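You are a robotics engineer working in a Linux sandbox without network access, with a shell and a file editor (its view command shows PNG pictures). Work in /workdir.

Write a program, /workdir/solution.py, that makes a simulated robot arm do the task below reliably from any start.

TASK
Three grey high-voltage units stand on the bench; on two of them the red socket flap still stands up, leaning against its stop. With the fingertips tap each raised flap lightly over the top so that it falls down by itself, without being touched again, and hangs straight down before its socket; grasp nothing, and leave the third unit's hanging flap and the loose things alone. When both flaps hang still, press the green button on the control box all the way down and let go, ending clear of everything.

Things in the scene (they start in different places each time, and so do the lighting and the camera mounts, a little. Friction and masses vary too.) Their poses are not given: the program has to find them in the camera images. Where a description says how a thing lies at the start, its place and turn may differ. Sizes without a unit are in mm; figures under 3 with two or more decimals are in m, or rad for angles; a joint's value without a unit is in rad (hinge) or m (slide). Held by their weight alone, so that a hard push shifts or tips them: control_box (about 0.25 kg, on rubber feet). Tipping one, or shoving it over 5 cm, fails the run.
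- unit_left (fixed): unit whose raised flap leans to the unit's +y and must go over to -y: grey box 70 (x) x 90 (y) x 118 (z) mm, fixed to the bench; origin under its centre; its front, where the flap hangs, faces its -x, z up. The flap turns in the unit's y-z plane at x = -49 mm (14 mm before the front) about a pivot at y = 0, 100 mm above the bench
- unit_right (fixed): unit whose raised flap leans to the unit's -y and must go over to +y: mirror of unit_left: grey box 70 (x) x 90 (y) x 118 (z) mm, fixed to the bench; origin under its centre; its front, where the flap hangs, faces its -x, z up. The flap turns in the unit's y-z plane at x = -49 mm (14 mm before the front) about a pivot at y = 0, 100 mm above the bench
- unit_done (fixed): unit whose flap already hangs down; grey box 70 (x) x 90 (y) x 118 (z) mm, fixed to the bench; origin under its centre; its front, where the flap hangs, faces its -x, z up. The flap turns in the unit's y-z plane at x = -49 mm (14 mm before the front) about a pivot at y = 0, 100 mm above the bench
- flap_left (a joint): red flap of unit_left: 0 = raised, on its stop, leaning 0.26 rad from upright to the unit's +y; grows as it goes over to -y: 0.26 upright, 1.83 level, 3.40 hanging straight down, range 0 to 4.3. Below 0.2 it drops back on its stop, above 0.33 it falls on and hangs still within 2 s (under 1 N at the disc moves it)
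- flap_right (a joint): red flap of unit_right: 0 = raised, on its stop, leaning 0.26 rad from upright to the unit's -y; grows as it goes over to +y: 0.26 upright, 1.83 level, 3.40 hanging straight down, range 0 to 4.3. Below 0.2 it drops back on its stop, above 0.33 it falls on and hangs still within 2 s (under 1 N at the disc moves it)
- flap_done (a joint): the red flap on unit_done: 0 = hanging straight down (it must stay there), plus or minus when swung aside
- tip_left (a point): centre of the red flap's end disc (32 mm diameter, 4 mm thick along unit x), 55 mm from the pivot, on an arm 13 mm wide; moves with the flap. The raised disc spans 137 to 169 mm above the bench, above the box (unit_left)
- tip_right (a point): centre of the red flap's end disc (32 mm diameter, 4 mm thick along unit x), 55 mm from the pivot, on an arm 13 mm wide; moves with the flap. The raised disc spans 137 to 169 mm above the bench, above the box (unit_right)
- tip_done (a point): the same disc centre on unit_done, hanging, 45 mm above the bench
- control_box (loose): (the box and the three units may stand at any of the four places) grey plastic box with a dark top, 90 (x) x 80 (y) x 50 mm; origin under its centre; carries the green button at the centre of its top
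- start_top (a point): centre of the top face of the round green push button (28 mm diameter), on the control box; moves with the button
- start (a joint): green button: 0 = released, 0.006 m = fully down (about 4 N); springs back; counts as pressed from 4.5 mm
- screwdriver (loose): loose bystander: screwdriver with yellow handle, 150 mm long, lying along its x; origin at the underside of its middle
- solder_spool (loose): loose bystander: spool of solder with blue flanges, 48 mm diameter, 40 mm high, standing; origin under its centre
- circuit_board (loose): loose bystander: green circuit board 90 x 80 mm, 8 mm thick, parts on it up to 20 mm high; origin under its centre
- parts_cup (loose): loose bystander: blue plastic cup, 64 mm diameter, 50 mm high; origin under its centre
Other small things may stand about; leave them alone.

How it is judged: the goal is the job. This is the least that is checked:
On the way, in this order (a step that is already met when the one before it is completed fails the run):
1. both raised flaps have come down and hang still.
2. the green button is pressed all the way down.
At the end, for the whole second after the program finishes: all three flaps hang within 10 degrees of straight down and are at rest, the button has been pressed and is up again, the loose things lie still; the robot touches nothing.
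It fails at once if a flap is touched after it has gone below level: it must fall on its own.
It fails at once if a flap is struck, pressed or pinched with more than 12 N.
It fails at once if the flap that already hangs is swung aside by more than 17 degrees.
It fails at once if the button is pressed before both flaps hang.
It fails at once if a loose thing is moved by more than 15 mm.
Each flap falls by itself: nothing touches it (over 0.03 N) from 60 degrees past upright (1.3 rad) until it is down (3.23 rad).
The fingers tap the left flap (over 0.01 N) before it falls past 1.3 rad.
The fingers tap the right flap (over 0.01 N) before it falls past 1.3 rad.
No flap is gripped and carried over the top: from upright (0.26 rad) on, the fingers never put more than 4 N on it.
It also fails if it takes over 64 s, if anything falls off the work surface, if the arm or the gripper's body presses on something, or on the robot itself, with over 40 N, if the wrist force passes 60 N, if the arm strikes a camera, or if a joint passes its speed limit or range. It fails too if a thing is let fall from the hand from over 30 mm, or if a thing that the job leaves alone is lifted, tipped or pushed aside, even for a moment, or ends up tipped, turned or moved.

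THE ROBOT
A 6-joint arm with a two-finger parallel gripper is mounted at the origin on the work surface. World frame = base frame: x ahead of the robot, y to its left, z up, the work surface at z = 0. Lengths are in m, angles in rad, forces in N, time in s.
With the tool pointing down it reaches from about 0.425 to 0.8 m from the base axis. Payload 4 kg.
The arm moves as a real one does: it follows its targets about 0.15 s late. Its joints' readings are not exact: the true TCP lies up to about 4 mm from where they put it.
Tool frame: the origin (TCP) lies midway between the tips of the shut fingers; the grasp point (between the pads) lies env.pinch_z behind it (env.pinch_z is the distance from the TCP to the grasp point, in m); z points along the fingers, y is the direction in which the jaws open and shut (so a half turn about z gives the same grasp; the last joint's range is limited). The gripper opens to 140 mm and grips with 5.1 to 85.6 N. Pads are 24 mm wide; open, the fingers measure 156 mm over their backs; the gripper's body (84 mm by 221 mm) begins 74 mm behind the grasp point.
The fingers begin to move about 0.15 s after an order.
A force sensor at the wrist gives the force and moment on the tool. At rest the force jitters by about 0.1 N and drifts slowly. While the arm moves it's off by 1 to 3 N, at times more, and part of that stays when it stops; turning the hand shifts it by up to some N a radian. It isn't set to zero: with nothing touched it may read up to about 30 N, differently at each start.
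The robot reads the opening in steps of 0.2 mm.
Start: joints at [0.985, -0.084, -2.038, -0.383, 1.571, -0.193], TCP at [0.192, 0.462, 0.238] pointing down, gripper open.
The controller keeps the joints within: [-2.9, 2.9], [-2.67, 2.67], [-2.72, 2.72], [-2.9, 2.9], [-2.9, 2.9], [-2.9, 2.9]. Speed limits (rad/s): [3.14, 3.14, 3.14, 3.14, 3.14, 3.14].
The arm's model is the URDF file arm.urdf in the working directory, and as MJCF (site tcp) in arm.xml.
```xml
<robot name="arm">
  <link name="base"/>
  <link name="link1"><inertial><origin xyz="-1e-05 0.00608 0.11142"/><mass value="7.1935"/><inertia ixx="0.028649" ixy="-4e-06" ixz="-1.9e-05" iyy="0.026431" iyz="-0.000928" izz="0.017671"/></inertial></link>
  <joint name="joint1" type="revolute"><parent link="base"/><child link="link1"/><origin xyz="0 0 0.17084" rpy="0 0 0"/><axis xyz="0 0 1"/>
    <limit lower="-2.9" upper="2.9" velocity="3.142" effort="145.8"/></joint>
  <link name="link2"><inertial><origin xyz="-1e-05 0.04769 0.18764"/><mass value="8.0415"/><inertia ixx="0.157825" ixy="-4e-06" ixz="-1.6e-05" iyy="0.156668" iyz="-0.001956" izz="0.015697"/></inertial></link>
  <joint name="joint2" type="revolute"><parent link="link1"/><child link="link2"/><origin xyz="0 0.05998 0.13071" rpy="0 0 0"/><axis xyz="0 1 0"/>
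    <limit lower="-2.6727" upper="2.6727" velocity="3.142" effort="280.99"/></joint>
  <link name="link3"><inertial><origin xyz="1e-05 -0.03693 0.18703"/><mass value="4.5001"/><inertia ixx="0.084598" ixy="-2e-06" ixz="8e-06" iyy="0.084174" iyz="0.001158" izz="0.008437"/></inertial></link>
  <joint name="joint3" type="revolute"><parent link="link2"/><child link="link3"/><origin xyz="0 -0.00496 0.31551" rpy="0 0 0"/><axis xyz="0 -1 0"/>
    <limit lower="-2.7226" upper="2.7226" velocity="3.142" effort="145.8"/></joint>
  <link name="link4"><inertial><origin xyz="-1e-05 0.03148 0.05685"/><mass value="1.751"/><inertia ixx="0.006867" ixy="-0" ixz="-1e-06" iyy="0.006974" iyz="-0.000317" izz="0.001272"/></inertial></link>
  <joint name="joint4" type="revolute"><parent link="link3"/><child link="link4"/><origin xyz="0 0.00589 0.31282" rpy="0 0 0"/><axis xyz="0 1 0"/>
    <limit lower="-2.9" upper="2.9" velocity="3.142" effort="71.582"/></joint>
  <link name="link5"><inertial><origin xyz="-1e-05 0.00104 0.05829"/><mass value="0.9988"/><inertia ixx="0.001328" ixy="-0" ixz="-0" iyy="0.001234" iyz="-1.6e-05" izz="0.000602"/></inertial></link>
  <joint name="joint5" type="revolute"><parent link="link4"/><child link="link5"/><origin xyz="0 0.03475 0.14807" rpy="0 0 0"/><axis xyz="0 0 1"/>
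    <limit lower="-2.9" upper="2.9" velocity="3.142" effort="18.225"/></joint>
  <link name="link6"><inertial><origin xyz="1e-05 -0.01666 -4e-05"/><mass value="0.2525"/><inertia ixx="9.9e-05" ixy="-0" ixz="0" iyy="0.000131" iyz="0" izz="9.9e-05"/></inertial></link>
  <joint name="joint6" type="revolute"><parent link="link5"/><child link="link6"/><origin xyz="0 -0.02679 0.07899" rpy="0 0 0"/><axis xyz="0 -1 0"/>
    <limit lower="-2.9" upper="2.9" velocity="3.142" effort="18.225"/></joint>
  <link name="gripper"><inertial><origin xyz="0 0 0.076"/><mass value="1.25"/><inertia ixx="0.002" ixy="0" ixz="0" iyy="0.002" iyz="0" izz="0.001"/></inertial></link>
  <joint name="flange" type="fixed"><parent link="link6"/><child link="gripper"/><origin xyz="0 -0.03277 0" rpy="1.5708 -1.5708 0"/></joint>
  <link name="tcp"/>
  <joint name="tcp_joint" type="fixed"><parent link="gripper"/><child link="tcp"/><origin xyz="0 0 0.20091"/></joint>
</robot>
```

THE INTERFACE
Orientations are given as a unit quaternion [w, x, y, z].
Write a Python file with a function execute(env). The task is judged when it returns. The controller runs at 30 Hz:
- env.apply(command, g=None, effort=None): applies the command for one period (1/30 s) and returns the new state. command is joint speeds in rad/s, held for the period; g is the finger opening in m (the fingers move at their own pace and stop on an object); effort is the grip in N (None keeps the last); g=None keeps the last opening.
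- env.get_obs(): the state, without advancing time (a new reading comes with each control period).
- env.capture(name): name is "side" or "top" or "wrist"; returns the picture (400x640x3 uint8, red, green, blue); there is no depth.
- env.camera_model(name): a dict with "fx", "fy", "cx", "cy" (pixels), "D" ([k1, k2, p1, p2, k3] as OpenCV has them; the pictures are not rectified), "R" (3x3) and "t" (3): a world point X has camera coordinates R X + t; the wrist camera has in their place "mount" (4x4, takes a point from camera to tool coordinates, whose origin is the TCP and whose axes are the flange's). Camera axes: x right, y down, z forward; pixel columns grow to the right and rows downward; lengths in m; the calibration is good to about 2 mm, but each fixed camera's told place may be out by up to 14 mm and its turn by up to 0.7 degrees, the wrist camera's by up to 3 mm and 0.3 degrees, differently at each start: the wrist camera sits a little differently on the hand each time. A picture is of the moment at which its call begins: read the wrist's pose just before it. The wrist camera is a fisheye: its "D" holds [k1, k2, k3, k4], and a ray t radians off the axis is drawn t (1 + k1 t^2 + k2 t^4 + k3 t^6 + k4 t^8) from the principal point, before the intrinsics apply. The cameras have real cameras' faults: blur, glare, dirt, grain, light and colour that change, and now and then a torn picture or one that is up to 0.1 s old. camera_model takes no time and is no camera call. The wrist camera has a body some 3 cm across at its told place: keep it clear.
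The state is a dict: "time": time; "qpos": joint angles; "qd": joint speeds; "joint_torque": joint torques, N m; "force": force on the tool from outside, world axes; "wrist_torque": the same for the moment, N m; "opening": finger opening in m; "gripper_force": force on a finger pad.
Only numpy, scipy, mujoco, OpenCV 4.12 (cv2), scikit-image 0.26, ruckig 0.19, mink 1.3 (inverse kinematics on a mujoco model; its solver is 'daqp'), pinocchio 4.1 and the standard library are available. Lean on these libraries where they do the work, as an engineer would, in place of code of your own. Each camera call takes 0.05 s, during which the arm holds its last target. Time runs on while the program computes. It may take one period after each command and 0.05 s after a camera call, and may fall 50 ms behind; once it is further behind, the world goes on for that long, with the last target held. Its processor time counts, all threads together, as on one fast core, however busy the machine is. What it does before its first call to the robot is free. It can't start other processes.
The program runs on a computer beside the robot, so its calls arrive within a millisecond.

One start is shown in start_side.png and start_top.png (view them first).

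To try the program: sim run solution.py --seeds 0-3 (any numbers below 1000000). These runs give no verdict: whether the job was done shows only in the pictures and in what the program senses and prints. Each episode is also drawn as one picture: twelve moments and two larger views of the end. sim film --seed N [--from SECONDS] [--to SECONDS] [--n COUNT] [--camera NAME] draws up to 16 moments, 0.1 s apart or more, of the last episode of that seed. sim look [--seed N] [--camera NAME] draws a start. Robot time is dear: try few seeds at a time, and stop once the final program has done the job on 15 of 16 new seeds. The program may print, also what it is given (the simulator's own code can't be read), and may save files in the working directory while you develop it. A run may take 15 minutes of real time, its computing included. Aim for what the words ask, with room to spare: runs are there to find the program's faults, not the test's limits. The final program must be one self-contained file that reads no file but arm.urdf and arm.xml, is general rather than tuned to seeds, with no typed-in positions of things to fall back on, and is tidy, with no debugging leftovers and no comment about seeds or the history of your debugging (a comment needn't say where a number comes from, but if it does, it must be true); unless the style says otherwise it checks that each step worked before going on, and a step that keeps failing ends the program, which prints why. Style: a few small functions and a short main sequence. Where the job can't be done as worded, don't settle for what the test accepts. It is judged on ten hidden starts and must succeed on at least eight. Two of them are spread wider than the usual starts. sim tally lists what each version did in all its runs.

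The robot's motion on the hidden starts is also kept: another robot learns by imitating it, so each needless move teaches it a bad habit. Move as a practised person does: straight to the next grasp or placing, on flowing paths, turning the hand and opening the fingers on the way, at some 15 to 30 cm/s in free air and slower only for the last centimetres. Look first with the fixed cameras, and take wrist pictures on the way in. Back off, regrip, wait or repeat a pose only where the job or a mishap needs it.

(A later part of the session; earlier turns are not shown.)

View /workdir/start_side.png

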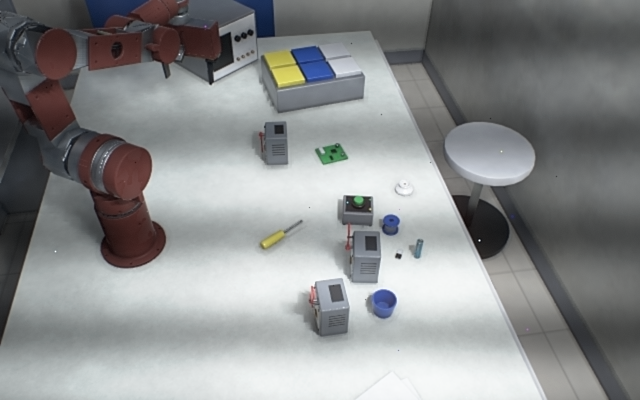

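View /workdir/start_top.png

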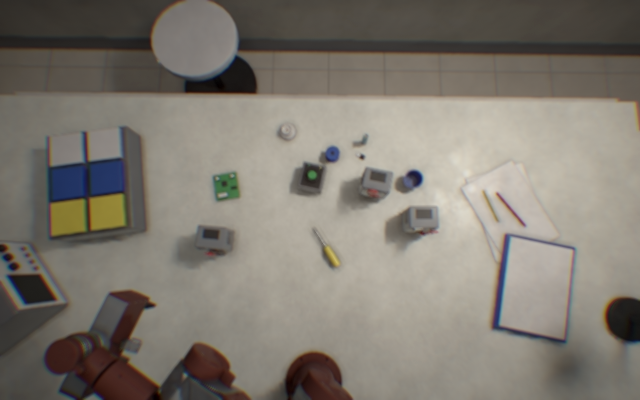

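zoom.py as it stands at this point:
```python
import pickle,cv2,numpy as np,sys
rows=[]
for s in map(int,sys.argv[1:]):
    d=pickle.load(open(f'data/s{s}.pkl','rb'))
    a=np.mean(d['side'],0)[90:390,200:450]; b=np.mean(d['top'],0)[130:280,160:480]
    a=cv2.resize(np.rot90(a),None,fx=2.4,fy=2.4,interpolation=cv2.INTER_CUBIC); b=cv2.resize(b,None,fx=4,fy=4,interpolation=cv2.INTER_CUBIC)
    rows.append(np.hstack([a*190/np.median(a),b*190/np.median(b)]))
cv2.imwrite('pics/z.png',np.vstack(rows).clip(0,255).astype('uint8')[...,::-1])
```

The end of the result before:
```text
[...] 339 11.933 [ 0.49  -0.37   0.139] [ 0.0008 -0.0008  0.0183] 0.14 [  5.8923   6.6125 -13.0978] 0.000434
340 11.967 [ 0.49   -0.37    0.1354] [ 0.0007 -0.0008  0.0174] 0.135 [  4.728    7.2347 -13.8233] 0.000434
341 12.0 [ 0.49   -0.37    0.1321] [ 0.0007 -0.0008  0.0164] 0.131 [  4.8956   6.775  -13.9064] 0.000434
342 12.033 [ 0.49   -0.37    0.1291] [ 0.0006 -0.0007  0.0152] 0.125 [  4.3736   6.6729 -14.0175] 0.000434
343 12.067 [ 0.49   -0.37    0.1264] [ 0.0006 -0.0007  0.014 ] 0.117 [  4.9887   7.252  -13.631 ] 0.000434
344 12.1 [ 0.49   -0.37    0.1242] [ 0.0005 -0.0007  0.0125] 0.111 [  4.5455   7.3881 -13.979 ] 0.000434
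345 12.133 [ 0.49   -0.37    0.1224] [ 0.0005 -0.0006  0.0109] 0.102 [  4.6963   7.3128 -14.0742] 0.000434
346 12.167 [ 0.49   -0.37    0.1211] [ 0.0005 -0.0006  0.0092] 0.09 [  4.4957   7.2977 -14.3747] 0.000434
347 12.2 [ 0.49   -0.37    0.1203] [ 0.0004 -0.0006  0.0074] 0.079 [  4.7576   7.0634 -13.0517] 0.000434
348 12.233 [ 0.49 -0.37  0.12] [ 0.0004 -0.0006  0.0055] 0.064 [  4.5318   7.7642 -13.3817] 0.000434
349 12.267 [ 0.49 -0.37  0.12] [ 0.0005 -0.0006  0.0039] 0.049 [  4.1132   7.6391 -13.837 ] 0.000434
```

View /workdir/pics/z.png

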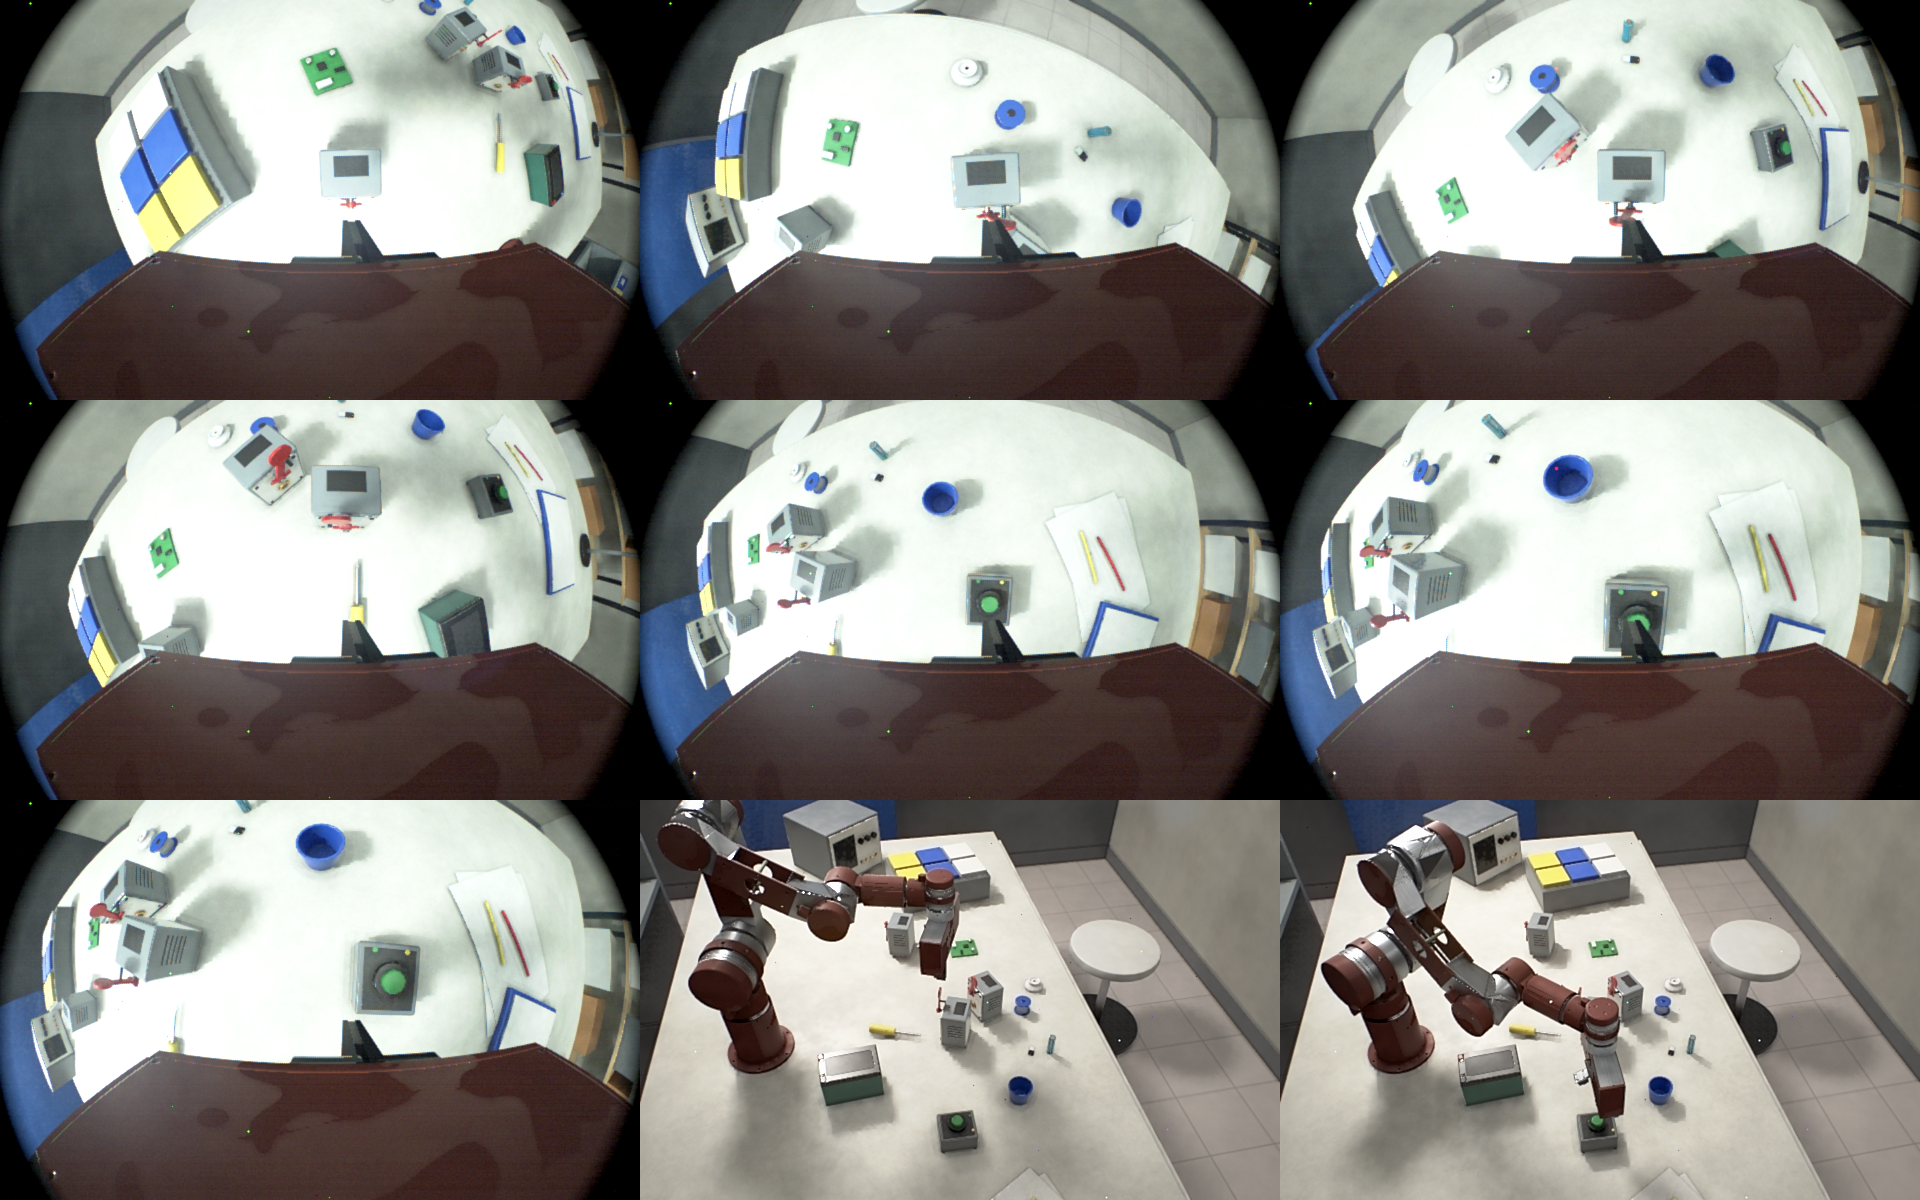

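```bash
cd /workdir; cat > meas.py <<'E'
import pickle,numpy as np,cv2
np.set_printoptions(precision=4,suppress=True)
log,pics,wm=pickle.load(open('data/probe2.pkl','rb'))
K=np.array([[wm['fx'],0,wm['cx']],[0,wm['fy'],wm['cy']],[0,0,1]])
def proj(T,P):
    C=np.linalg.inv(T@wm['mount']); Q=P.reshape(-1,3)@C[:3,:3].T+C[:3,3]
    return cv2.fisheye.projectPoints(Q[None],np.zeros(3),np.zeros(3),K,wm['D'])[0].reshape(P.shape[:-1]+(2,)).astype('f4')
out=[]
for k,(x,y,a,z) in [(0,(.453,.379,-.39,.118)),(1,(.657,.031,.26,.118)),(2,(.552,-.056,-.39,.118)),(3,(.552,-.056,-.39,.118)),(4,(.49,-.37,0,.065)),(6,(.49,-.37,0,.065))]:
    g=-np.arange(-300,300)*.00025;U,V=np.meshgrid(g,g,indexing='ij');c,s=np.cos(a),np.sin(a)
    out.append(cv2.remap(pics[k][1],proj(pics[k][0],np.stack([x+c*U-s*V,y+s*U+c*V,0*U+z],-1)),None,cv2.INTER_CUBIC))
cv2.imwrite('pics/z.png',np.vstack([np.hstack(out[:3]),np.hstack(out[3:])])[...,::-1])
A=np.zeros((3,3));b=np.zeros(3)
for k,(u,v) in [(4,(350,204)),(6,(393,182)),(3,(503,92)),(2,(504,147))]:
    im=pics[k][1].astype(float);g=(im[...,1]-np.maximum(im[...,0],im[...,2]))[v-16:v+17,u-16:u+17];n,l,st,c=cv2.connectedComponentsWithStats((g>.6*g.max()).astype('u1'));c=c[1+st[1:,4].argmax()]+[u-16,v-16]
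    r=np.r_[cv2.fisheye.undistortPoints(c[None,None],K,wm['D']).ravel(),1];T=pics[k][0]@wm['mount'];r=T[:3,:3]@r/np.linalg.norm(r);M=np.eye(3)-np.outer(r,r);A+=M;b+=M@T[:3,3]
    if k!=4:print(np.linalg.solve(A,b))
E
python3 meas.py
```

View /workdir/pics/z.png

```text
[ 0.4802 -0.3831  0.069 ]
[ 0.4818 -0.3826  0.0692]
[ 0.4822 -0.3828  0.0686]
```

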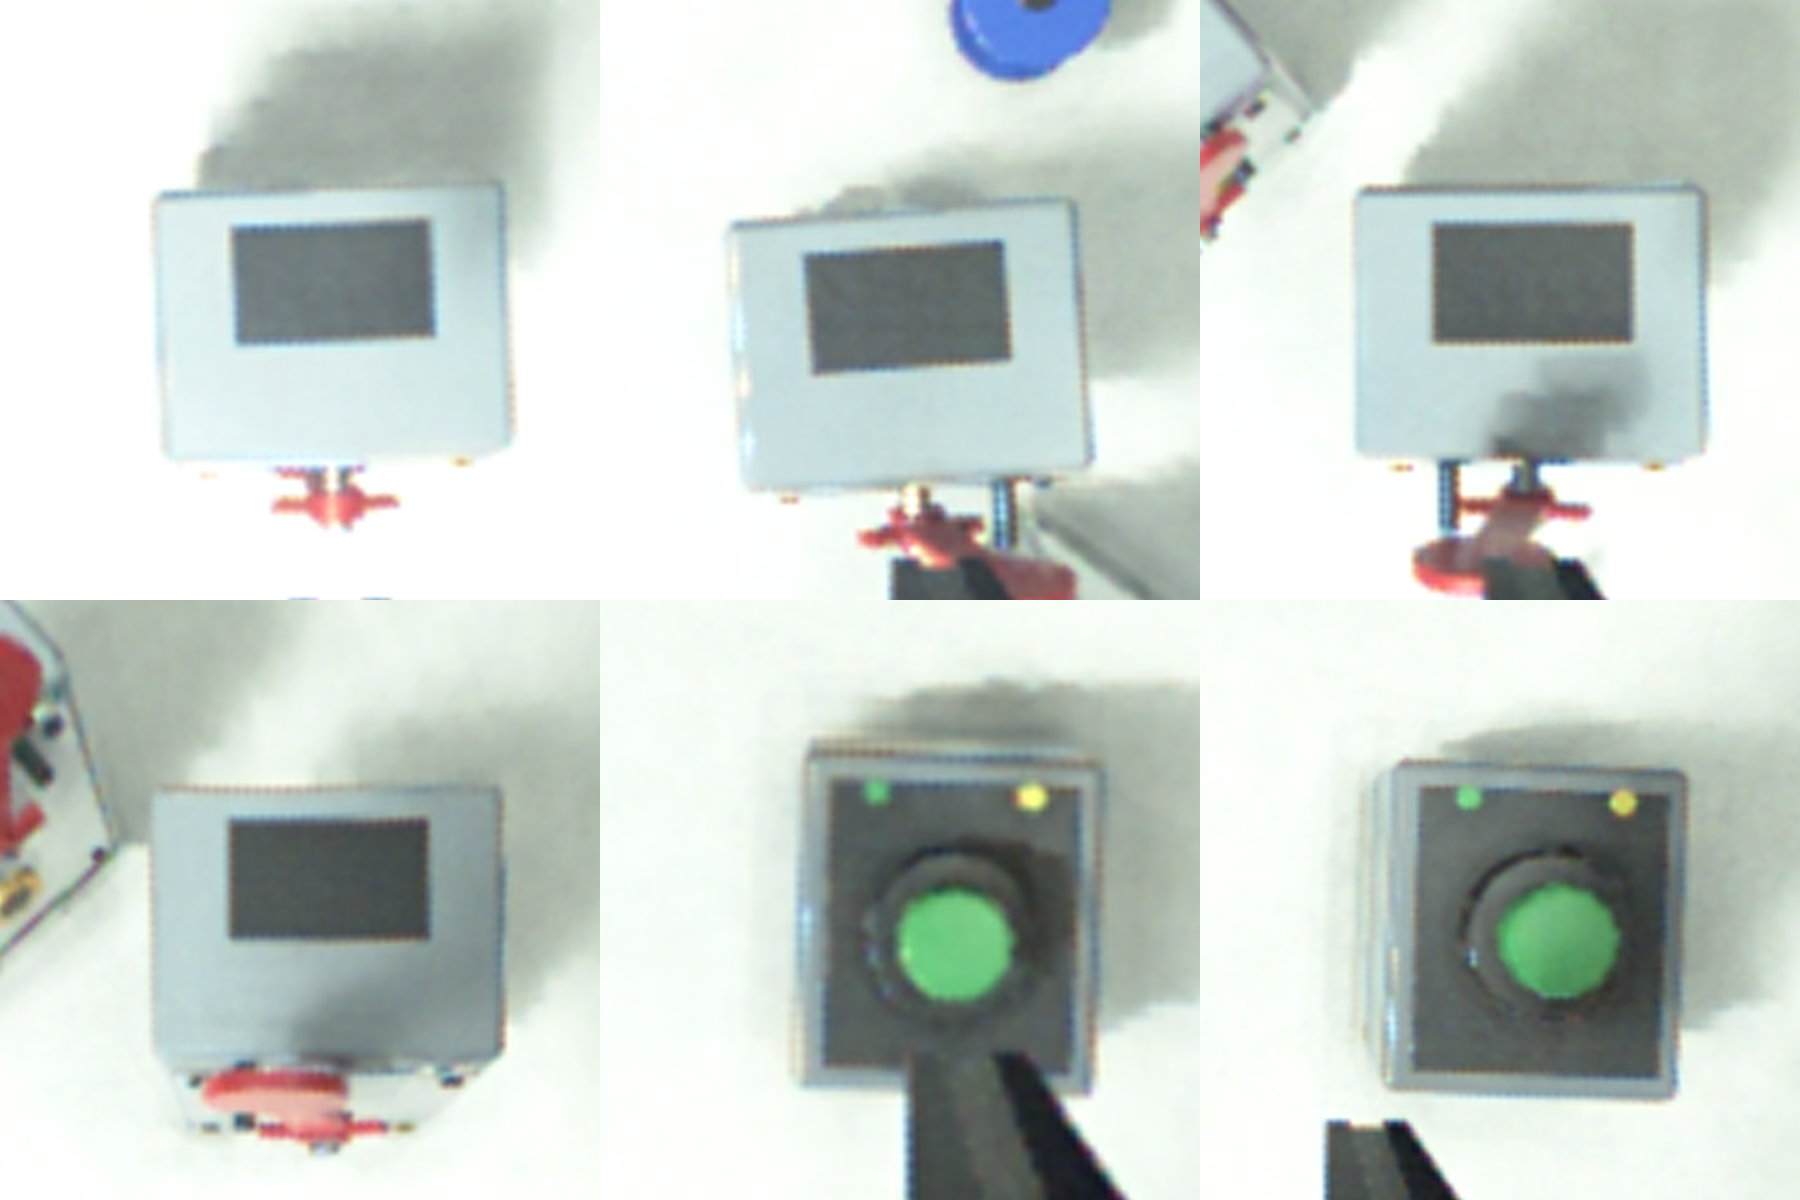

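```bash
cd /workdir; cat > solution.py <<'E'
"""Tap the two raised socket flaps over, then press the green button.

The fixed cameras find the units and the button; wrist pictures taken on the way in
refine each target. A pose is (x, y, yaw); a hand waypoint is (x, y, z, yaw).
"""
from dataclasses import dataclass, field
from itertools import permutations

import cv2
import mujoco
import numpy as np
from scipy.ndimage import maximum_filter
from scipy.optimize import linear_sum_assignment
from scipy.spatial.transform import Rotation

DT = 1 / 30

# Shapes (m, rad). A flap's angle is counted from upright towards its unit's +y.
UNIT_TOP, BUTTON_TOP, BUTTON_RADIUS, BUTTON_TRAVEL = 0.118, 0.070, 0.014, 0.006
FLAP_X, PIVOT_Z, FLAP_LENGTH, DISC_RADIUS, LEAN = -0.049, 0.100, 0.055, 0.016, 0.26
FLAP_ANGLES, FLAP_SIDES = (LEAN, -LEAN, np.pi), (1, -1, 0)
UNIT_BOX = ((-0.035, -0.045, 0), (0.035, 0.045, UNIT_TOP - 0.001))
HAND_BOXES = (((-0.012, -0.010, -0.090), (0.012, 0.010, 0)),          # shut fingers
              ((-0.044, -0.115, -0.160), (0.030, 0.115, -0.084)))     # gripper body

# Motion (m, m/s, rad/s, N, s).
TRAVEL_Z, TAP_Z, TAP_FROM, TAP_TO = 0.200, 0.148, 0.056, 0.002
FAST, NEAR, TAP_SPEED, PRESS_SPEED, TURN_RATE = 0.27, 0.15, 0.07, 0.015, 1.3
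PRESS_FORCE, FALL_TIME, LOOK_RANGE, LOOK_PERIOD, TRIES = 7.0, 2.0, 0.22, 0.25, 3


class Failure(Exception):
    """A step that could not be done."""


# ---------------------------------------------------------------- geometry

def frame(pose):
    """4x4 frame of a thing standing on the bench."""
    c, s = np.cos(pose[2]), np.sin(pose[2])
    return np.array([[c, -s, 0, pose[0]], [s, c, 0, pose[1]], [0, 0, 1, 0], [0, 0, 0, 1]])


def transform(matrix, points):
    return np.asarray(points) @ matrix[:3, :3].T + matrix[:3, 3]


def grid(centre, half_size, step, z):
    """Points on a level plane: x along the rows, y along the columns."""
    nx, ny = np.round(np.broadcast_to(half_size, 2) / step).astype(int)
    x, y = np.mgrid[-nx:nx + 1, -ny:ny + 1] * step
    return np.dstack([x + centre[0], y + centre[1], np.full_like(x, z)])


def hidden(eye, points, box_frame, box):
    """Which of the points does the box hide from the eye?"""
    inverse = np.linalg.inv(box_frame)
    eye = transform(inverse, eye)
    hits = (np.array(box)[:, None] - eye) / (transform(inverse, points) - eye + 1e-12)
    return hits.min(0).max(1).clip(min=0) < hits.max(0).min(1).clip(max=1)


def flap_points(angle):
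    """Points filling a flap (hub, arm, end disc), in its unit's frame."""
    x, across, along = np.mgrid[-1:2:2, -16:17, -16:72].reshape(3, -1) / 1000
    keep = ((np.hypot(across, along - FLAP_LENGTH) <= DISC_RADIUS) | (np.hypot(across, along) <= 0.012)
            | ((abs(across) <= 0.0065) & (along > 0) & (along < FLAP_LENGTH)))
    c, s = np.cos(angle), np.sin(angle)
    return np.c_[FLAP_X + x, c * across + s * along, PIVOT_Z + c * along - s * across][keep]


# ---------------------------------------------------------------- vision

class View:
    """A camera where it is now, and its picture once taken."""

    def __init__(self, arm, name):
        self.env, self.name, self.hand = arm.env, name, arm.hand()
        self.model = self.env.camera_model(name)
        if name == "wrist":
            self.from_world = np.linalg.inv(self.hand @ self.model["mount"])
        else:
            self.from_world = np.vstack([np.c_[self.model["R"], self.model["t"]], [0, 0, 0, 1]])
        self.eye = np.linalg.inv(self.from_world)[:3, 3]
        self.picture = None

    def take(self):
        """Capture, balancing brightness and colour so that the bench reads 1."""
        self.picture = self.env.capture(self.name).astype(np.float32)
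        self.picture /= np.median(self.picture[100:250:4, 200:440:4], axis=(0, 1)) + 1
        return self

    def project(self, points):
        m = self.model
        x, y, z = np.moveaxis(transform(self.from_world, points), -1, 0)
        if self.name == "wrist":
            r = np.hypot(x, y) + 1e-9
            t = np.arctan2(r, z)
            scale = t * np.polyval([*m["D"][::-1], 1], t * t) / r
            u, v = x * scale, y * scale
        else:
            k1, k2, p1, p2, k3 = m["D"]
            x, y = x / z, y / z
            r2 = x * x + y * y
            scale = np.polyval([k3, k2, k1, 1], r2) + 2 * (p1 * y + p2 * x)
            u, v = x * scale + p2 * r2, y * scale + p1 * r2
        return np.stack([m["fx"] * u + m["cx"], m["fy"] * v + m["cy"]], -1).astype(np.float32)

    def sample(self, plane):
        """The picture as it would look painted on a grid of world points."""
        return cv2.remap(self.picture, self.project(plane), None, cv2.INTER_LINEAR,
                         borderMode=cv2.BORDER_REPLICATE)

    def sees(self, points):
        """Which of the points are in the picture and not behind the hand?"""
        inside = (abs(self.project(points) - (320, 200)) < (290, 195)).all(1)
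        return inside & ~np.any([hidden(self.eye, points, self.hand, box) for box in HAND_BOXES], 0)


def edge_directions(grey, floor=None):
    """Edges as doubled-angle unit vectors, which ignore contrast and its sign."""
    grey = cv2.GaussianBlur(grey.astype(np.float32), (0, 0), 0.7)
    slope = cv2.Sobel(grey, -1, 1, 0) + 1j * cv2.Sobel(grey, -1, 0, 1)
    floor = floor or min(4 * np.median(abs(slope)) + 0.015, 0.25)
    edges = slope ** 2 / (abs(slope) ** 2 + floor ** 2)
    return np.dstack([edges.real, edges.imag]).astype(np.float32)


def tint(picture, channel):
    """How far one colour channel stands out above the other two."""
    excess = picture[..., channel] - np.delete(picture, channel, -1).max(-1)
    return excess.clip(min=0) / (picture[..., channel] + 0.3)


def correlate(image, template):
    """Correlation with the template centred on each pixel."""
    pad = len(template) // 2
    padded = cv2.copyMakeBorder(image, pad, pad, pad, pad, cv2.BORDER_CONSTANT)
    return cv2.matchTemplate(padded, template.astype(np.float32), cv2.TM_CCORR)


def unit_scores(view, plane, step, yaws):
    """For each yaw and place, how well a unit's top outline and its dark plate fit."""
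    edges, scores = edge_directions(view.sample(plane).mean(2)), []
    for yaw in yaws:
        local = transform(frame((0, 0, -yaw)), grid((0, 0), 0.06, step, 0))[..., :2]
        outline = (abs(local) - (0.034, 0.044)).max(2)
        plate = (abs(local - (0.010, 0)) - (0.015, 0.025)).max(2)
        template = sum(weight * edge_directions(np.clip(0.5 - distance / step, 0, 1), 2.0)
                       for weight, distance in ((1, outline), (2, plate)))
        scores.append(correlate(edges, template / np.linalg.norm(template, axis=2).sum()))
    return np.array(scores)


def button_scores(view, plane, step):
    """For each place, how much greener a button-sized disc is than the ring round it."""
    radius = np.linalg.norm(grid((0, 0), 0.03, step, 0), axis=2)
    disc, ring = radius <= BUTTON_RADIUS, (radius > 0.020) & (radius <= 0.030)
    return correlate(tint(view.sample(plane), 1), disc / disc.sum() - 2 * ring / ring.sum())[None]


def peak(scores, plane, yaws=(0.0,), near=None):
    """Best (pose, score) in a stack of score maps, optionally only round a given place."""
    if near is not None:
        scores = scores * (abs(plane[..., :2] - near[:2]).max(2) < 0.025)
    k, i, j = np.unravel_index(scores.argmax(), scores.shape)
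    return np.r_[plane[i, j, :2], yaws[k]], scores[k, i, j]


def fit_unit(view, pose, reach, turn):
    """Fine (pose, score) of a unit within some reach and turn of a guess."""
    plane, yaws = grid(pose, 0.055 + reach, 0.002, UNIT_TOP), pose[2] + np.linspace(-turn, turn, 7)
    return peak(unit_scores(view, plane, 0.002, yaws), plane, yaws)


def fit_button(view, pose):
    plane = grid(pose, 0.07, 0.001, BUTTON_TOP)
    return peak(button_scores(view, plane, 0.001), plane)


def flap_scores(view, pose, angles):
    """How well the red in the picture matches the unit's flap at each angle."""
    flaps = [transform(frame(pose), flap_points(angle)) for angle in angles]
    x, y, w, h = cv2.boundingRect(view.project(np.vstack(flaps)))
    x, y, w, h = x - 4, y - 4, w + 8, h + 8
    patch = cv2.warpAffine(view.picture, np.float32([[1, 0, 2 - x], [0, 1, 2 - y]]), (w + 4, h + 4))
    red, scores = cv2.GaussianBlur(tint(patch, 0), (0, 0), 0.7), []
    for points in flaps:
        points = points[view.sees(points) & ~hidden(view.eye, points, frame(pose), UNIT_BOX)]
        u, v = np.round(view.project(points) - (x, y)).astype(int).T
        mask = np.zeros((h, w), np.float32)
        mask[v, u] = 1
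        match = cv2.matchTemplate(red, cv2.GaussianBlur(mask, (0, 0), 1.2), cv2.TM_CCOEFF_NORMED)
        scores.append(match.max() if len(points) else 0.0)
    return np.array(scores) * min(1, red.max() / 0.08)


# ---------------------------------------------------------------- the scene

@dataclass(eq=False)
class Thing:
    """What is known of a unit or of the button."""
    name: str
    pose: np.ndarray
    evidence: np.ndarray = None                  # a unit's summed scores for FLAP_ANGLES
    fixes: list = field(default_factory=list)    # poses found by the wrist camera
    taps: list = field(default_factory=list)     # times at which its flap was tapped
    state: str = "untouched"                     # then "tapped", then "down"

    def located(self):
        """Have two wrist pictures agreed? A single one may be torn or late."""
        return any(np.linalg.norm((a - b)[:2]) < 0.005 for a, b in permutations(self.fixes, 2))


def candidates(scores, plane, yaws, count):
    """Places that both fixed cameras favour; for each, every camera's own (pose, score)."""
    total = sum(maximum_filter(s, (1, 11, 11)) for s in scores)    # allows for calibration errors
    for _ in range(count):
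        place, _ = peak(total, plane, yaws)
        found = [peak(s, plane, yaws, near=place) for s in scores]
        total[:, np.linalg.norm(plane[..., :2] - merge(found)[:2], axis=2) < 0.08] = 0
        yield found


def merge(found):
    """One pose from several (pose, score), trusting the clearer pictures more."""
    poses, scores = zip(*found)
    return np.average(poses, axis=0, weights=np.clip(scores, 1e-3, None) ** 2)


def find_units(views):
    plane, yaws = grid((0.52, 0), (0.34, 0.62), 0.004, UNIT_TOP), np.radians(np.arange(-70, 71, 10))
    ranked = []
    for found in candidates([unit_scores(v, plane, 0.004, yaws) for v in views], plane, yaws, 5):
        yaw = max(found, key=lambda f: f[1])[0][2]
        fits = [fit_unit(v, (*pose[:2], yaw), 0.005, 0.12) for v, (pose, _) in zip(views, found)]
        evidence = sum(flap_scores(v, pose, FLAP_ANGLES) for v, (pose, _) in zip(views, fits))
        ranked.append((sum(s for _, s in fits) + evidence.max(), Thing("unit", merge(fits), evidence)))
    ranked.sort(key=lambda r: -r[0])
    return [unit for score, unit in ranked[:3] if score > 1.2]


def find_button(views):
    plane = grid((0.52, 0), (0.34, 0.62), 0.004, BUTTON_TOP)
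    found, = candidates([button_scores(v, plane, 0.004) for v in views], plane, (0.0,), 1)
    return Thing("button", merge(found)) if sum(s for _, s in found) > 0.06 else None


def survey(arm):
    """Find the three units and the button with the fixed cameras."""
    for _ in range(TRIES):
        views = [View(arm, name).take() for name in ("top", "side")]
        units, button = find_units(views), find_button(views)
        if len(units) == 3 and button:
            return units, button
    raise Failure("the fixed cameras do not show three units and a green button")


def raised_flaps(units):
    """{unit: side its flap leans to}, knowing that there is one unit of each kind."""
    _, kinds = linear_sum_assignment([u.evidence for u in units], maximize=True)
    return {u: FLAP_SIDES[k] for u, k in zip(units, kinds) if FLAP_SIDES[k] and u.state == "untouched"}


def refine(arm, thing):
    """Improve a pose by a wrist picture if the thing is near and in sight; True if one was taken."""
    view, is_unit = View(arm, "wrist"), thing.name == "unit"
    half_size, z = (0.03, UNIT_TOP) if is_unit else (0.012, BUTTON_TOP)
    if (np.linalg.norm(view.eye[:2] - thing.pose[:2]) > LOOK_RANGE
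            or not view.sees(grid(thing.pose, half_size, half_size, z).reshape(-1, 3)).all()):
        return False
    view.take()
    pose, score = fit_unit(view, thing.pose, 0.035, 0.12) if is_unit else fit_button(view, thing.pose)
    if score > (0.4 if is_unit else 0.04):
        thing.fixes.append(pose)
        thing.pose = np.median(([pose, thing.pose] + thing.fixes)[-3:], axis=0)
        if is_unit:
            thing.evidence += flap_scores(view, pose, FLAP_ANGLES)
    return True


def check_fall(arm, unit):
    """See whether a tapped flap has fallen, if a camera has a clear view; True if one had."""
    lean = FLAP_ANGLES[unit.evidence[:2].argmax()]
    raised = transform(frame(unit.pose), flap_points(lean)[::20])
    for name in ("wrist", "side"):
        view = View(arm, name)
        if arm.time() > unit.taps[-1] + 1.0 and view.sees(raised).all():
            pose, score = fit_unit(view.take(), unit.pose, 0.035, 0.06)
            if score > 0.3:
                hanging, *standing = flap_scores(view, pose, (np.pi, lean, 0.0))
                unit.state = "untouched" if max(standing) > hanging + 0.1 else "down"
            return True
    return False


# ---------------------------------------------------------------- motion

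class Arm:
    """Moves the downward-pointing hand. A lead point runs along straight legs and the
    hand follows its moving average, which rounds the corners and ramps the speed."""
    WINDOW = np.hanning(15)[1:-1]

    def __init__(self, env):
        self.env, self.model = env, mujoco.MjModel.from_xml_path("arm.xml")
        self.data = mujoco.MjData(self.model)
        self.joints = np.array(env.get_obs()["qpos"])
        hand = self.hand()
        self.trail = np.tile([*hand[:3, 3], np.arctan2(hand[1, 0], hand[0, 0])], (len(self.WINDOW), 1))
        self.next_look = 0.0

    def time(self):
        return self.env.get_obs()["time"]

    def forward(self, joints):
        self.data.qpos[:] = joints
        mujoco.mj_kinematics(self.model, self.data)
        mujoco.mj_comPos(self.model, self.data)
        return np.vstack([np.c_[self.data.site_xmat[0].reshape(3, 3), self.data.site_xpos[0]], [0, 0, 0, 1]])

    def hand(self):
        return self.forward(self.env.get_obs()["qpos"])

    def inverse(self, waypoint):
        joints, jacobian = self.joints, np.zeros((6, 6))
        wanted = frame((0, 0, waypoint[3]))[:3, :3] @ np.diag([1, -1, -1])
        for _ in range(3):
            hand = self.forward(joints)
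            mujoco.mj_jacSite(self.model, self.data, jacobian[:3], jacobian[3:], 0)
            error = np.r_[waypoint[:3] - hand[:3, 3], Rotation.from_matrix(wanted @ hand[:3, :3].T).as_rotvec()]
            joints = joints + np.linalg.solve(jacobian, error)
        if (abs(joints) > self.model.jnt_range[:, 1] - 0.01).any() or abs(joints - self.joints).max() > 2.8 * DT:
            raise Failure(f"the arm cannot reach {waypoint[:3].round(3)}")
        return joints

    def step(self, goal, speed):
        """One control period towards a waypoint, fingers shut; True once the lead point is there."""
        gap = goal - self.trail[-1]
        periods = max(np.linalg.norm(gap[:3]) / speed, abs(gap[3]) / TURN_RATE) / DT
        self.trail = np.vstack([self.trail[1:], self.trail[-1] + gap / max(periods, 1)])
        joints = self.inverse(np.average(self.trail, axis=0, weights=self.WINDOW))
        self.env.apply((joints - self.joints) / DT, g=0.0)
        self.joints = joints
        return periods <= 1

    def move(self, goal, speed, look=lambda: False, ready=lambda: True):
        """Run to goal(), which look() may improve on the way. If not ready() there, wait a little."""
        patience = 3.0
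        while patience > 0:
            arrived = self.step(goal(), speed)
            if self.time() >= self.next_look and look():
                self.next_look = self.time() + LOOK_PERIOD
            if arrived and ready():
                return True
            patience -= DT * arrived
        return False

    def halt(self):
        """Drop the part of the path that is not yet commanded."""
        self.trail[:] = np.average(self.trail, axis=0, weights=self.WINDOW)

    def settle(self):
        for _ in range(len(self.WINDOW) + 5):
            self.step(self.trail[-1], NEAR)


# ---------------------------------------------------------------- the job

def approach(arm, goal, thing, units):
    """Travel to a waypoint above a thing, on the way checking the last tap and locating the thing."""
    def unchecked():
        return [u for u in units if u.state == "tapped"]

    def look():
        return any(check_fall(arm, u) for u in unchecked()) or (not thing.located() and refine(arm, thing))

    if not arm.move(goal, FAST, look, lambda: thing.located() and not (thing.name == "button" and unchecked())):
        raise Failure("no camera shows whether the tapped flap fell" if thing.located()
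                      else f"the wrist camera cannot find the {thing.name} near {thing.pose[:2].round(2)}")


def next_unit(arm, raised, button):
    """The first unit on the shortest tour over the raised flaps to the button."""
    def length(order):
        stops = [arm.trail[-1, :2]] + [thing.pose[:2] for thing in (*order, button)]
        return np.linalg.norm(np.diff(stops, axis=0), axis=1).sum()

    return min(permutations(raised), key=length)[0]


def tap(arm, unit, side, units):
    """Dip the fingertips beside the raised disc, nudge it past upright and rise as it falls."""
    def at(y, z):
        return lambda: np.r_[transform(frame(unit.pose), (FLAP_X, side * y, z)), unit.pose[2]]

    if len(unit.taps) == TRIES:
        raise Failure(f"the flap near {unit.pose[:2].round(2)} still stands after {TRIES} taps")
    approach(arm, at(TAP_FROM, TRAVEL_Z), unit, units)
    if raised_flaps(units).get(unit) != side:    # the closer look tells otherwise
        return
    arm.move(at(TAP_FROM, TAP_Z), NEAR, lambda: refine(arm, unit))
    arm.move(at(TAP_FROM - 0.015, TAP_Z), TAP_SPEED, lambda: refine(arm, unit))
    arm.move(at(TAP_TO, TAP_Z), TAP_SPEED)
    unit.state = "tapped"
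    unit.taps.append(arm.time())
    arm.move(at(TAP_TO - 0.005, TRAVEL_Z), NEAR)


def push_down(arm, floor):
    """Creep down until the force is well above the button's spring; True if that is at its end stop."""
    free = []
    while not arm.step(floor, PRESS_SPEED):
        force, z = arm.env.get_obs()["force"][2], arm.hand()[2, 3]
        if z > BUTTON_TOP + 0.004 or not free:
            free.append(force)
        elif force - np.median(free[-8:]) > PRESS_FORCE:
            arm.halt()
            return abs(z - (BUTTON_TOP - BUTTON_TRAVEL)) < 0.007
    arm.halt()
    return False


def press(arm, button, units):
    """Press the button and rise clear; False, without pressing, if a flap turns out to stand."""
    yaw = arm.trail[-1, 3]

    def at(x, z):
        return lambda: np.r_[transform(frame((*button.pose[:2], yaw)), (x, 0, z)), yaw]

    for _ in range(TRIES):
        # Coming down on a slant keeps the button in sight past the fingers.
        approach(arm, at(-0.025, TRAVEL_Z - 0.015), button, units)
        if raised_flaps(units):
            return False
        still_at = max(t for u in units for t in u.taps) + FALL_TIME
        arm.move(at(0, BUTTON_TOP + 0.010), NEAR, lambda: refine(arm, button), lambda: arm.time() > still_at)
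        pressed = push_down(arm, at(0, BUTTON_TOP - 0.022)())
        arm.move(at(0, BUTTON_TOP + 0.06), NEAR)
        if pressed:
            arm.settle()
            return True
        button.fixes.clear()
    raise Failure("the button's end stop was not felt")


def execute(env):
    cv2.setNumThreads(1)
    arm = Arm(env)
    try:
        units, button = survey(arm)
        while True:
            while raised := raised_flaps(units):
                unit = next_unit(arm, raised, button)
                tap(arm, unit, raised[unit], units)
            if press(arm, button, units):
                break
        print("Done: both flaps fell and the button was pressed.")
    except Failure as reason:
        print("Stopped:", reason)
E
cat > off.py <<'E'
import pickle,numpy as np,time,sys,cv2,solution as S
cv2.setNumThreads(1)
np.set_printoptions(precision=2,suppress=True,linewidth=220,floatmode='fixed')
class Env:
    def __init__(s,d,k):s.d=d;s.k=k
    def get_obs(s):return s.d['obs']
    def camera_model(s,n):return s.d[n+'_m']
    def capture(s,n):return s.d[n][s.k]
L={}
def prof(f,e,a):
    if e=='return' and f.f_code.co_name in('find_units','find_button'):L[f.f_code.co_name]=dict(f.f_locals)
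for s in range(24):
    d=pickle.load(open(f'data/s{s}.pkl','rb'));res=[]
    for k in range(3):
        arm=S.Arm(Env(d,k))
        if k==0:sys.setprofile(prof)
        t=time.time();u,b=S.survey(arm);t=time.time()-t;sys.setprofile(None)
        r=S.raised_flaps(u);u.sort(key=lambda a:-a.pose[1]);res.append(''.join('DLR'[r.get(a,0)] for a in u))
    print(s,res,np.array([x[0] for x in L['find_units']['ranked']]),*[a.evidence for a in u],b.pose[:2],np.array([x[1] for x in L['find_button']['found']]),round(t,2))
E
python3 off.py
```

```text
0 ['DRL', 'DRL', 'DRL'] [3.10 3.05 3.04 0.73 0.54] [0.92 1.28 1.75] [1.06 1.92 0.93] [1.82 1.46 1.25] [ 0.48 -0.38] [0.21 0.18] 0.46
1 ['LDR', 'LDR', 'LDR'] [3.12 3.07 2.90 1.03 0.91] [1.91 1.45 1.03] [1.20 0.98 1.91] [1.43 1.86 1.11] [0.48 0.38] [0.19 0.14] 0.48
2 ['DLR', 'DLR', 'DLR'] [3.14 3.08 2.97 0.79 0.69] [0.88 1.28 1.61] [1.81 1.23 0.66] [1.51 1.88 1.19] [0.60 0.18] [0.20 0.07] 0.5
3 ['DLR', 'DLR', 'DLR'] [3.21 3.13 2.95 0.99 0.45] [0.50 0.86 1.58] [1.87 1.21 1.22] [1.52 1.82 1.18] [0.54 0.14] [0.18 0.19] 0.46
4 ['DLR', 'DLR', 'DLR'] [3.13 2.94 2.92 1.14 0.95] [0.96 1.27 1.71] [1.76 1.33 0.97] [1.44 1.81 1.43] [ 0.61 -0.04] [0.20 0.33] 0.46
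5 ['LDR', 'LDR', 'LDR'] [3.10 2.94 2.22 1.01 0.78] [1.12 0.86 0.46] [1.18 1.28 1.66] [1.41 1.92 1.05] [ 0.50 -0.34] [0.21 0.19] 0.46
6 ['DRL', 'DRL', 'DRL'] [2.99 2.96 2.57 0.94 0.91] [0.78 1.18 1.59] [1.26 1.84 1.22] [1.72 1.29 1.12] [ 0.67 -0.01] [0.23 0.18] 0.49
7 ['DRL', 'DRL', 'DRL'] [3.27 3.09 3.06 0.98 0.61] [1.04 1.25 1.61] [1.42 1.90 1.05] [1.84 1.46 1.31] [0.39 0.21] [0.21 0.17] 0.48
8 ['DRL', 'DRL', 'DRL'] [3.13 3.04 2.85 0.88 0.63] [0.89 1.39 1.70] [1.53 1.93 1.25] [1.78 1.35 1.19] [0.62 0.23] [0.27 0.09] 0.48
9 ['DLR', 'DLR', 'DLR'] [3.15 3.04 2.99 1.05 0.57] [0.99 1.31 1.70] [1.76 1.25 0.86] [1.25 1.84 1.28] [ 0.50 -0.40] [0.21 0.18] 0.48
10 ['DLR', 'DLR', 'DLR'] [3.09 3.08 2.97 0.64 0.64] [1.24 1.54 1.75] [1.92 1.25 0.98] [1.37 1.82 1.21] [0.46 0.25] [0.19 0.08] 0.48
11 ['RDL', 'RDL', 'RDL'] [2.99 2.44 2.12 0.63 0.55] [1.12 1.69 1.21] [0.98 0.94 1.93] [0.97 0.55 0.49] [0.44 0.39] [0.15 0.10] 0.44
12 ['DRL', 'DRL', 'DRL'] [3.25 3.24 3.00 0.63 0.59] [0.68 1.10 1.85] [1.41 1.95 1.23] [1.83 1.41 1.15] [ 0.61 -0.10] [0.22 0.15] 0.45
13 ['LRD', 'LRD', 'LRD'] [3.28 2.95 2.93 0.80 0.49] [1.64 1.38 0.80] [1.22 1.93 1.15] [1.16 1.01 1.87] [0.41 0.36] [0.07 0.15] 0.46
14 ['DLR', 'DLR', 'DLR'] [3.16 3.10 3.08 0.92 0.76] [1.23 1.40 1.87] [1.87 1.31 0.96] [1.43 1.85 1.20] [0.49 0.36] [0.23 0.12] 0.46
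15 ['RLD', 'RLD', 'RLD'] [3.07 2.98 2.93 0.95 0.84] [0.99 1.77 0.64] [1.90 1.48 1.26] [1.05 0.90 1.77] [0.48 0.29] [0.20 0.09] 0.46
16 ['RDL', 'RDL', 'RDL'] [3.27 3.04 2.88 1.50 0.51] [1.33 1.87 1.25] [1.13 1.12 1.92] [1.78 1.29 1.35] [ 0.55 -0.24] [0.17 0.17] 0.47
17 ['LDR', 'LDR', 'LDR'] [3.23 2.97 2.88 1.08 0.58] [1.70 1.32 0.92] [1.00 1.10 1.92] [1.56 1.71 1.21] [ 0.45 -0.00] [0.24 0.15] 0.46
18 ['RLD', 'RLD', 'RLD'] [2.97 2.88 2.80 0.99 0.79] [1.42 1.69 0.95] [1.88 1.47 1.27] [1.41 1.19 1.67] [0.70 0.02] [0.23 0.14] 0.44
19 ['DLR', 'DLR', 'DLR'] [2.89 2.85 2.79 1.02 0.95] [0.46 1.00 1.82] [1.70 1.68 1.09] [1.34 1.50 1.06] [ 0.45 -0.06] [0.21 0.21] 0.45
20 ['LRD', 'LRD', 'LRD'] [3.04 3.02 2.86 1.03 0.61] [1.81 1.53 0.72] [1.46 1.76 1.23] [1.24 1.10 1.75] [0.49 0.16] [0.23 0.18] 0.46
21 ['RDL', 'RDL', 'RDL'] [3.22 3.21 3.04 1.13 0.88] [1.38 1.79 1.08] [1.21 1.26 1.86] [1.71 1.24 1.18] [0.70 0.15] [0.12 0.12] 0.45
22 ['RLD', 'RLD', 'RLD'] [3.27 3.24 3.21 0.81 0.75] [1.12 1.90 0.88] [1.91 1.02 1.04] [1.31 1.17 1.79] [0.43 0.32] [0.23 0.13] 0.46
23 ['RDL', 'RDL', 'RDL'] [3.13 3.10 3.02 0.97 0.63] [1.37 1.88 1.24] [0.91 1.51 1.72] [1.85 1.37 1.32] [ 0.59 -0.13] [0.16 0.19] 0.46
```

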